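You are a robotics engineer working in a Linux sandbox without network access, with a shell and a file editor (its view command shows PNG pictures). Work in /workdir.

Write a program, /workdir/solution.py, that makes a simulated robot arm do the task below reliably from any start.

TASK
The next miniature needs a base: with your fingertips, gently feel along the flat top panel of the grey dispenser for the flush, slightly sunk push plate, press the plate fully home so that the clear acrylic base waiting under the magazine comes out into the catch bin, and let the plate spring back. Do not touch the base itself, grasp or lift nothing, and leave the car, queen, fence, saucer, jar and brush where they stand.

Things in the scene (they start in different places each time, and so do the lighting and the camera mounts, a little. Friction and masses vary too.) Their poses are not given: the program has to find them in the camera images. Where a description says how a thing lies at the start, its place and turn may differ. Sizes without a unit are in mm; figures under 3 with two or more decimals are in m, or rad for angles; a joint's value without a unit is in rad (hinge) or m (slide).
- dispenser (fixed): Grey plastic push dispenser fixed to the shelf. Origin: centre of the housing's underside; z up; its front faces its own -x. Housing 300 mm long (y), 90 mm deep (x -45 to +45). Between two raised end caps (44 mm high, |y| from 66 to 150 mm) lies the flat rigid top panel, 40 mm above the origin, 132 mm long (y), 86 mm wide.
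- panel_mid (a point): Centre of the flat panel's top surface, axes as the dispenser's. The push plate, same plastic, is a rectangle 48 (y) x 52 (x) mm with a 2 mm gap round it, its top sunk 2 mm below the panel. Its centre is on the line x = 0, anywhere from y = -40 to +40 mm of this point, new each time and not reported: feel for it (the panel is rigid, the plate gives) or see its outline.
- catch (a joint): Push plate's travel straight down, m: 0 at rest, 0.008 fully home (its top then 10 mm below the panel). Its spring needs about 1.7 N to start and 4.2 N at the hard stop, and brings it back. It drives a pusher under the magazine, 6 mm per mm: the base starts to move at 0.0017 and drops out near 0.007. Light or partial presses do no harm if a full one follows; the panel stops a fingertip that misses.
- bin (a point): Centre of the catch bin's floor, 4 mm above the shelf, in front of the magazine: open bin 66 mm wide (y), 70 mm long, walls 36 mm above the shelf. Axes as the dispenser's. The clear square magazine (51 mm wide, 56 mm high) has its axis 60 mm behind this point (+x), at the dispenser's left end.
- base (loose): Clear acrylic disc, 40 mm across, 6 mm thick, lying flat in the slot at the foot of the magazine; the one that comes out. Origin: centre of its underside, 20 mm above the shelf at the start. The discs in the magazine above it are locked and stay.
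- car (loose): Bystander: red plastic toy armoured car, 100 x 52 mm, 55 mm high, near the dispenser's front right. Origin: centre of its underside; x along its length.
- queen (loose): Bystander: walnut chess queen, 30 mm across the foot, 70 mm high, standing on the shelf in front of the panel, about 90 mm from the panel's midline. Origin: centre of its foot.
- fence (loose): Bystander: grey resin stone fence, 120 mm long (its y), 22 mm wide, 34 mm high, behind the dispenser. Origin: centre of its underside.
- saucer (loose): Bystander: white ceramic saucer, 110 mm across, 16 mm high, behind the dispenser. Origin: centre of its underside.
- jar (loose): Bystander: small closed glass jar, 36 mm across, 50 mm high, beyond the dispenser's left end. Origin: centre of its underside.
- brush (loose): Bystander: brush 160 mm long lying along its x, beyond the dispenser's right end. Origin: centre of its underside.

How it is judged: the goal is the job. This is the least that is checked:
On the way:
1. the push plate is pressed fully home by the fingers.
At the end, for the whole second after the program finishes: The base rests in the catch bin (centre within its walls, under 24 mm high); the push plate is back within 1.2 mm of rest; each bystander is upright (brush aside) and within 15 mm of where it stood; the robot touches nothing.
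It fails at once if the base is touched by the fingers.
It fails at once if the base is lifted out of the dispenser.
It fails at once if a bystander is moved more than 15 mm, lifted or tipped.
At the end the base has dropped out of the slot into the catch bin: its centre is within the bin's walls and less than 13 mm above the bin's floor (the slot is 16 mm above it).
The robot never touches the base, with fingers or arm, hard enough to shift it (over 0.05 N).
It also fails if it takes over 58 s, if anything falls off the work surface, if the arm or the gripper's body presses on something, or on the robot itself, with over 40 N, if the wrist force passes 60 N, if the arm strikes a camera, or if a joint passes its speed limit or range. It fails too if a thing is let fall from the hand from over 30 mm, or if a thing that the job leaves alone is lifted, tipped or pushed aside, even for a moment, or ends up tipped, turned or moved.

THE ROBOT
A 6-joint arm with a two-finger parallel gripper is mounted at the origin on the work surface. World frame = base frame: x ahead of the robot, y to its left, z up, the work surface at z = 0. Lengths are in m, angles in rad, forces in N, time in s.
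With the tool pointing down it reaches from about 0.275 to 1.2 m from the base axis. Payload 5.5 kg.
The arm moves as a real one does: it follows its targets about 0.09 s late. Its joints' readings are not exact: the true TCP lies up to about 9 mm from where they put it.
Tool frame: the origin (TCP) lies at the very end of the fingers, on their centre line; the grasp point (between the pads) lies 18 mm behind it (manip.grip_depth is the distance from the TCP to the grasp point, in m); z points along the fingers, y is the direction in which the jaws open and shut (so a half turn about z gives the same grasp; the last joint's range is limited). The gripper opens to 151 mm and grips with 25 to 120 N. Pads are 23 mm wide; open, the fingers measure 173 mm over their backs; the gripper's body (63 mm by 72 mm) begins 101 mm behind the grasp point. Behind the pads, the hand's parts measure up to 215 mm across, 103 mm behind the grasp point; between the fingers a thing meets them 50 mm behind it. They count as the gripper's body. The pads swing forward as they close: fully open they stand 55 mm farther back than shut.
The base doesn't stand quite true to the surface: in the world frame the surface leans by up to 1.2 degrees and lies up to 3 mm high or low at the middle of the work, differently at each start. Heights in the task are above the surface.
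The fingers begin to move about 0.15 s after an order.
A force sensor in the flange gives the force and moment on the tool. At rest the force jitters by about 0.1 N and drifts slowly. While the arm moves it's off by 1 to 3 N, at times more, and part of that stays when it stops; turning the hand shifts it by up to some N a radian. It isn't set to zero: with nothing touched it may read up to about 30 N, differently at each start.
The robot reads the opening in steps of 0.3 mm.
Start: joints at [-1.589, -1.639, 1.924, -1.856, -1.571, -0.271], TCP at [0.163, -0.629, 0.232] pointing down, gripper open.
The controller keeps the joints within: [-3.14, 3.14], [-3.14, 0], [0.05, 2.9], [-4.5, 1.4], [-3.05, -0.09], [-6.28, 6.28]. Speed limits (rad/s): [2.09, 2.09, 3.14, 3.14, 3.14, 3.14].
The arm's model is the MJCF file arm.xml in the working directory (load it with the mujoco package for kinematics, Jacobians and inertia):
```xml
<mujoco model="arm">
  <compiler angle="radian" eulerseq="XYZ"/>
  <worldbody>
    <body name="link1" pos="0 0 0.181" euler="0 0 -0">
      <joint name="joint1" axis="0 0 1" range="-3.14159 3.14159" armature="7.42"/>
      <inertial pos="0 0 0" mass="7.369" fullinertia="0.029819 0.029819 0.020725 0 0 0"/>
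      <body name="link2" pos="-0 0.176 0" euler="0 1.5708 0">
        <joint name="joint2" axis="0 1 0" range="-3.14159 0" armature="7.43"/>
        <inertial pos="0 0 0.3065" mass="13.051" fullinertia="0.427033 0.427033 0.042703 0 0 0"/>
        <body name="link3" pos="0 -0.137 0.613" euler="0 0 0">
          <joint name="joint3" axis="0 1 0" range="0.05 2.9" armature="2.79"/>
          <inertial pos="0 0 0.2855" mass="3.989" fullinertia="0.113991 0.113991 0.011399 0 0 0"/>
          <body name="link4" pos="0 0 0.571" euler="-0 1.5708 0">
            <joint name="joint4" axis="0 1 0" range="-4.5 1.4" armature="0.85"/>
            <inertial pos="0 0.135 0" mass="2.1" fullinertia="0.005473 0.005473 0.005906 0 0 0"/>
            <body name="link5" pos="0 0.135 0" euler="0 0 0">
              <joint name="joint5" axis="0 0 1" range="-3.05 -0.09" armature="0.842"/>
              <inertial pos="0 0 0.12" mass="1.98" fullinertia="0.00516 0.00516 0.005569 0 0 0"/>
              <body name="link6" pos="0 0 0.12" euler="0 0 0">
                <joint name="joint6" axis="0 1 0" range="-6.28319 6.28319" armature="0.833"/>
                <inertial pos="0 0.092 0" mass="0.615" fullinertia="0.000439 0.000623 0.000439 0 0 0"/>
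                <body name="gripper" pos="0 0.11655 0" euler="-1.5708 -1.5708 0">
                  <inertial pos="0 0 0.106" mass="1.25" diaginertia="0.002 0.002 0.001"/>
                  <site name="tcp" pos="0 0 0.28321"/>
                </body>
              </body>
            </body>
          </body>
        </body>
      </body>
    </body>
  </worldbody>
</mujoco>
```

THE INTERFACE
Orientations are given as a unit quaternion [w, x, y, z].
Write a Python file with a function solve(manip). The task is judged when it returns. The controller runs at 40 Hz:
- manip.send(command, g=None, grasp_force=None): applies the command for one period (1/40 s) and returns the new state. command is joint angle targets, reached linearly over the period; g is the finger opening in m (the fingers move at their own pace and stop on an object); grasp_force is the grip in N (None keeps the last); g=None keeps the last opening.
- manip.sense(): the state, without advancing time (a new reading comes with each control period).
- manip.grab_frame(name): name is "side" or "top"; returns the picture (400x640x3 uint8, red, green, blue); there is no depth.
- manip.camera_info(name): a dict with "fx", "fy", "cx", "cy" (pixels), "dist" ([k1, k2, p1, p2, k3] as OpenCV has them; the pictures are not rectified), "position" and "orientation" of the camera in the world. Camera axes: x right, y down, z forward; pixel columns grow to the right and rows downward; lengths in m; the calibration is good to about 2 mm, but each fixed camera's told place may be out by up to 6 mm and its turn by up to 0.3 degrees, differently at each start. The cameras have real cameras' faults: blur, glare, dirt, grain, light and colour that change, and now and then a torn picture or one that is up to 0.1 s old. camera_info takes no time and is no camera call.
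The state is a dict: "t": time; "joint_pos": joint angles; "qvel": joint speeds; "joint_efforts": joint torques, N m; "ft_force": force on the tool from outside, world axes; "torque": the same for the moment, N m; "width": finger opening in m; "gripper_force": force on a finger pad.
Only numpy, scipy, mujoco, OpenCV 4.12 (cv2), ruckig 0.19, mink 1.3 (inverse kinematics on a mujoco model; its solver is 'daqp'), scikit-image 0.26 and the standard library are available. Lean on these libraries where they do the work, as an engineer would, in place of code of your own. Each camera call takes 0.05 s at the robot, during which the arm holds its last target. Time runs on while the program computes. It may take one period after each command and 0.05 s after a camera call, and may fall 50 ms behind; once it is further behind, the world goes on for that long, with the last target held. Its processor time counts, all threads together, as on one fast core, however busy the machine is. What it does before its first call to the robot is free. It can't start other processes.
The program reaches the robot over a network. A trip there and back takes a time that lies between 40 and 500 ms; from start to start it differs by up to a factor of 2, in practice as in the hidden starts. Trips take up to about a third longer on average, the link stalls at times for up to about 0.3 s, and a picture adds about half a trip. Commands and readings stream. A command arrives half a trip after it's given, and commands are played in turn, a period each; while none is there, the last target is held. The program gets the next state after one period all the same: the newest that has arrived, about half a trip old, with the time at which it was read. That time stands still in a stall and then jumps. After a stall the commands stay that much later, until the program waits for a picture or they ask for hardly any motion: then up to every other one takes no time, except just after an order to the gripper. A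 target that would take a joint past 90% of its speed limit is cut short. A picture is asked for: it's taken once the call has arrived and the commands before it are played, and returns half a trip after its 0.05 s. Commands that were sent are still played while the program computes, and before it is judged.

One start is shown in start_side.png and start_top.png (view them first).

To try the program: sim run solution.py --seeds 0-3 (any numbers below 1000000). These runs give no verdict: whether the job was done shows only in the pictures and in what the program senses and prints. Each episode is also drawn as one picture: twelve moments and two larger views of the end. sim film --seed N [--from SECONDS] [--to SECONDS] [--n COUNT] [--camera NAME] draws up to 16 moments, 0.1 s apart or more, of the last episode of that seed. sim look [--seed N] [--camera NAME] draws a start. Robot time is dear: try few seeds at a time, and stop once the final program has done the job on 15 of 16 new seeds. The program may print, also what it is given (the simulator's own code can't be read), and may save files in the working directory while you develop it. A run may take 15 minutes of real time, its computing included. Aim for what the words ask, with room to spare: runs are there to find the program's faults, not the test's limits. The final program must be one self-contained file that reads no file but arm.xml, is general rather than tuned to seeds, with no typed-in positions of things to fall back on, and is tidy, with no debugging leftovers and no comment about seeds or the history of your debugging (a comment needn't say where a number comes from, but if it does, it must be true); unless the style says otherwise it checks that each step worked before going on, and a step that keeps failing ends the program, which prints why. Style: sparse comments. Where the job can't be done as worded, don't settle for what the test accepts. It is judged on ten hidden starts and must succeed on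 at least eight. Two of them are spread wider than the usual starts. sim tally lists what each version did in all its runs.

View /workdir/start_side.png

View /workdir/start_top.png

```bash
cd /workdir; ls -la; sim --help; cat arm.xml | head -5; nproc
```

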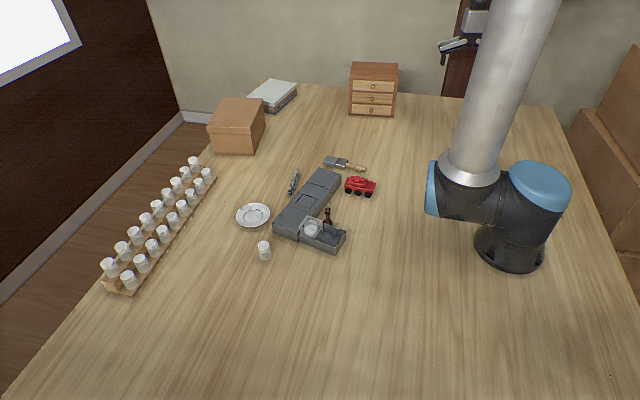

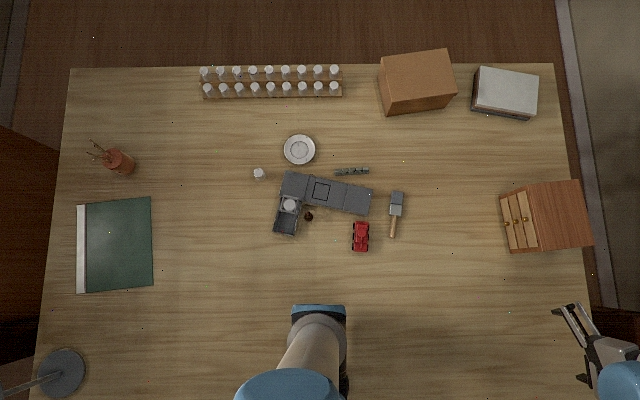

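```text
total 840
drwxr-xr-x  3 agent agent   4096 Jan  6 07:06 .
drwxr-xr-x 23 root  root    4096 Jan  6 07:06 ..
-rw-r--r--  1 agent agent   1917 Jan  1  1970 arm.xml
drwxr-xr-x  2 agent agent   4096 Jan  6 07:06 pics
-rw-r--r--  1 agent agent 410941 Jan  1  1970 start_side.png
-rw-r--r--  1 agent agent 427415 Jan  1  1970 start_top.png
usage: sim [-h] {run,look,film,tally} ...

positional arguments:
  {run,look,film,tally}

options:
  -h, --help            show this help message and exit
<mujoco model="arm">
  <compiler angle="radian" eulerseq="XYZ"/>
  <worldbody>
    <body name="link1" pos="0 0 0.181" euler="0 0 -0">
      <joint name="joint1" axis="0 0 1" range="-3.14159 3.14159" armature="7.42"/>
4
```

```bash
cd /workdir; sim run --help; sim look --help; sim film --help; ls pics; python -c "
import cv2
a=cv2.imread('start_top.png');cv2.imwrite('z.png',cv2.resize(a[125:265,240:420],None,fx=6,fy=6,interpolation=cv2.INTER_CUBIC))
a=cv2.imread('start_side.png');cv2.imwrite('z2.png',cv2.resize(a[140:280,220:400],None,fx=6,fy=6,interpolation=cv2.INTER_CUBIC))"
```

View /workdir/z.png

View /workdir/z2.png

```text
usage: sim run [-h] [--seeds SEEDS] [--film] program

positional arguments:
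  program

options:
  -h, --help     show this help message and exit
  --seeds SEEDS
  --film
usage: sim look [-h] [--seed SEED] [--camera CAMERA]

options:
  -h, --help       show this help message and exit
  --seed SEED
  --camera CAMERA
usage: sim film [-h] [--seed SEED] [--from START] [--to STOP] [--n N]
                [--camera CAMERA]

options:
  -h, --help       show this help message and exit
  --seed SEED
  --from START
  --to STOP
  --n N
  --camera CAMERA
```

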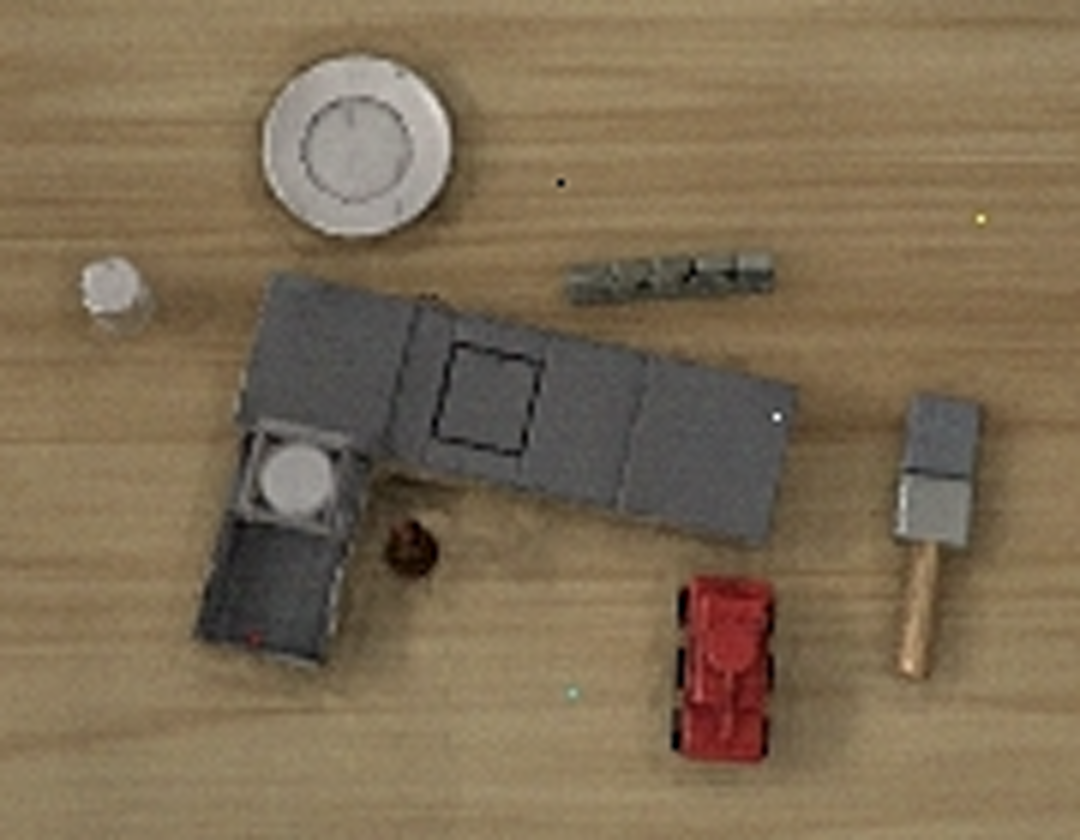

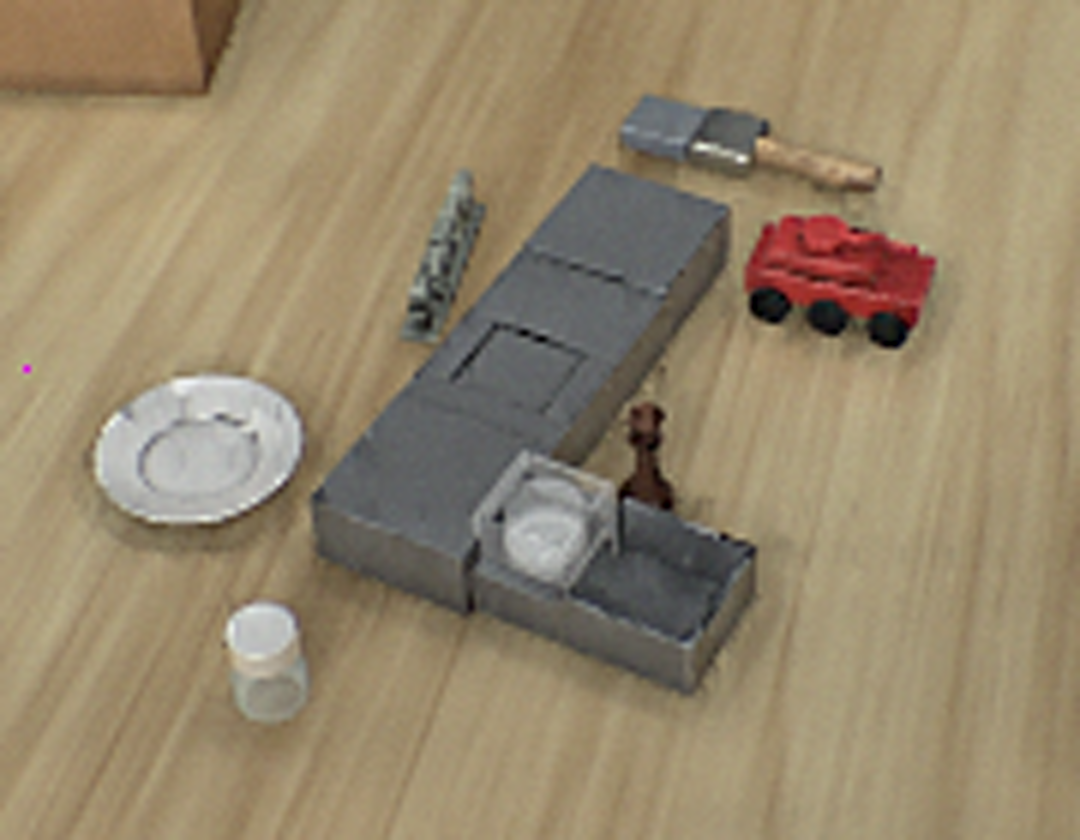

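```bash
cd /workdir; mkdir -p d; cat > cap.py <<'E'
import numpy as np, pickle, os, time
def solve(m):
    D={}
    for c in('top','side'):
        D[c]=(m.camera_info(c),[m.grab_frame(c) for _ in range(4)])
        print(c,D[c][0],m.sense()['t'])
    print(m.sense(), m.grip_depth, [a for a in dir(m) if a[0]!='_'])
    n=len(os.listdir('d'))
    pickle.dump(D,open('d/%d_%d.pkl'%(n,time.time()*1000%1e6),'wb'))
E
sim run cap.py --seeds 0-3; ls d pics; for s in 10 11 12 13 14 15 16 17 18 19 20 21; do sim look --seed $s --camera top; done
```

```text
seed 0: ran (2.9 s)
  peaks (forces smoothed over 0.04 s; joint_speed as a share of its limit): {'wrist_N': 0.04, 'joint_speed': 0.0}
  printed:
    top {'fx': 360.09444444444443, 'fy': 359.6388888888889, 'cx': 323.3777777777778, 'cy': 199.73888888888888, 'dist': array([-0.0562 ,  0.06441,  0.0006 ,  0.00081, -0.02084]), 'position': array([ 0.36193953, -0.04514594,  1.18025496]), 'orientation': array([ 0.06912131, -0.70112369,  0.70687813, -0.06301677])} 0.75
    side {'fx': 366.35, 'fy': 366.46, 'cx': 321.98, 'cy': 193.03, 'dist': array([-0.0326 ,  0.03686, -0.00016, -0.00024, -0.01284]), 'position': array([0.33386583, 0.7681128 , 0.83413253]), 'orientation': array([ 0.05479538, -0.14100102,  0.90585889, -0.39564611])} 1.55
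    {'t': 1.55, 'joint_pos': array([-1.58900041, -1.63870129,  1.92419869, -1.85630114, -1.57079958,
           -0.27099936]), 'qvel': array([-0.0010237 , -0.00077342, -0.00024683, -0.00038094, -0.00102408,
           -0.00039813]), 'joint_efforts': array([-3.33730292e-01, -3.96215155e+01, -4.72556035e+01, -4.52104811e+00,
           -7.37075844e-03,  1.27765695e-03]), 'ft_force': array([ 2.77716908,  4.23125089, -7.2564783 ]), 'torque': array([ 0.14472212, -0.01846601,  0.04108749]), 'gripper_force': 0.0, 'width': 0.15082199999999998} 0.018 ['Unreachable', 'camera_info', 'grab_frame', 'grip_depth', 'send', 'sense']
seed 1: ran (2.81 s)
  peaks (forces smoothed over 0.04 s; joint_speed as a share of its limit): {'wrist_N': 0.04, 'joint_speed': 0.0}
  printed:
    top {'fx': 360.09444444444443, 'fy': 359.6388888888889, 'cx': 323.3777777777778, 'cy': 199.73888888888888, 'dist': array([-0.0562 ,  0.06441,  0.0006 ,  0.00081, -0.02084]), 'position': array([ 0.36391451, -0.02011815,  1.20212776]), 'orientation': array([ 0.06378148, -0.69713386,  0.71133233, -0.0627903 ])} 0.7083
    side {'fx': 366.35, 'fy': 366.46, 'cx': 321.98, 'cy': 193.03, 'dist': array([-0.0326 ,  0.03686, -0.00016, -0.00024, -0.01284]), 'position': array([0.34703225, 0.79259625, 0.83965492]), 'orientation': array([ 0.053574  , -0.12382534,  0.90834654, -0.39585816])} 1.4667
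    {'t': 1.4667, 'joint_pos': array([-1.58899966, -1.63870141,  1.92420126, -1.85630197, -1.57080091,
           -0.2709992 ]), 'qvel': array([ 5.75695092e-05, -2.72072048e-04, -5.19791963e-04, -9.34727463e-04,
           -5.64930221e-05,  6.06879901e-04]), 'joint_efforts': array([ 7.33731928e-01, -4.06497695e+01, -4.70516711e+01, -4.47852927e+00,
            5.43789431e-02,  1.83694137e-03]), 'ft_force': array([ 0.52280534, -4.5003835 , -1.77705461]), 'torque': array([-0.01037771,  0.00059123,  0.00486644]), 'gripper_force': 0.0, 'width': 0.15082199999999998} 0.018 ['Unreachable', 'camera_info', 'grab_frame', 'grip_depth', 'send', 'sense']
seed 2: ran (3.18 s)
  peaks (forces smoothed over 0.04 s; joint_speed as a share of its limit): {'wrist_N': 0.05, 'joint_speed': 0.0}
  printed:
    top {'fx': 360.09444444444443, 'fy': 359.6388888888889, 'cx': 323.3777777777778, 'cy': 199.73888888888888, 'dist': array([-0.0562 ,  0.06441,  0.0006 ,  0.00081, -0.02084]), 'position': array([ 0.35122147, -0.02117768,  1.20284506]), 'orientation': array([-0.0642515 ,  0.70923828, -0.69821141,  0.07316857])} 0.8833
    side {'fx': 366.35, 'fy': 366.46, 'cx': 321.98, 'cy': 193.03, 'dist': array([-0.0326 ,  0.03686, -0.00016, -0.00024, -0.01284]), 'position': array([0.32638862, 0.78362766, 0.86853611]), 'orientation': array([ 0.06268879, -0.13874657,  0.9078503 , -0.39067549])} 1.825
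    {'t': 1.825, 'joint_pos': array([-1.58899931, -1.63869825,  1.92420204, -1.85630174, -1.57080015,
           -0.27099757]), 'qvel': array([-1.04547098e-03, -4.00646278e-04, -1.22407558e-05,  5.23278694e-04,
           -1.09159878e-03,  8.71848870e-05]), 'joint_efforts': array([-5.95465030e-01, -3.93897898e+01, -4.72986335e+01, -4.53172529e+00,
           -1.24840829e-02, -8.31740038e-04]), 'ft_force': array([-0.30261753, -1.3435272 , -6.13517897]), 'torque': array([ 0.03310218, -0.08802294,  0.01149216]), 'gripper_force': 0.0, 'width': 0.15082199999999998} 0.018 ['Unreachable', 'camera_info', 'grab_frame', 'grip_depth', 'send', 'sense']
seed 3: ran (3.32 s)
  peaks (forces smoothed over 0.04 s; joint_speed as a share of its limit): {'wrist_N': 0.04, 'joint_speed': 0.0}
  printed:
    top {'fx': 360.09444444444443, 'fy': 359.6388888888889, 'cx': 323.3777777777778, 'cy': 199.73888888888888, 'dist': array([-0.0562 ,  0.06441,  0.0006 ,  0.00081, -0.02084]), 'position': array([ 0.34463229, -0.02819536,  1.19840477]), 'orientation': array([-0.06874394,  0.71199017, -0.69632431,  0.05896373])} 0.9417
    side {'fx': 366.35, 'fy': 366.46, 'cx': 321.98, 'cy': 193.03, 'dist': array([-0.0326 ,  0.03686, -0.00016, -0.00024, -0.01284]), 'position': array([0.29681132, 0.79647252, 0.82038929]), 'orientation': array([ 0.06667646, -0.13032359,  0.8989877 , -0.41278459])} 1.95
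    {'t': 1.95, 'joint_pos': array([-1.58900135, -1.6386998 ,  1.92420068, -1.85630038, -1.57080039,
           -0.27099929]), 'qvel': array([-0.00014363,  0.00044133,  0.00017424,  0.00063418,  0.00016282,
            0.00082263]), 'joint_efforts': array([-9.88430176e-01, -4.00402665e+01, -4.71688891e+01, -4.49920508e+00,
           -6.42882204e-02,  2.75525679e-03]), 'ft_force': array([2.1653552 , 0.20177754, 0.97776165]), 'torque': array([ 0.00220113, -0.02103072,  0.01066595]), 'gripper_force': 0.0, 'width': 0.15082199999999998} 0.018 ['Unreachable', 'camera_info', 'grab_frame', 'grip_depth', 'send', 'sense']
4 run
d:
0_230700.pkl
1_230705.pkl
2_230719.pkl
3_230773.pkl

pics:
picture: /workdir/pics/look_1.png
picture: /workdir/pics/look_2.png
picture: /workdir/pics/look_3.png
picture: /workdir/pics/look_4.png
picture: /workdir/pics/look_5.png
picture: /workdir/pics/look_6.png
picture: /workdir/pics/look_7.png
picture: /workdir/pics/look_8.png
picture: /workdir/pics/look_9.png
picture: /workdir/pics/look_10.png
picture: /workdir/pics/look_11.png
picture: /workdir/pics/look_12.png
```

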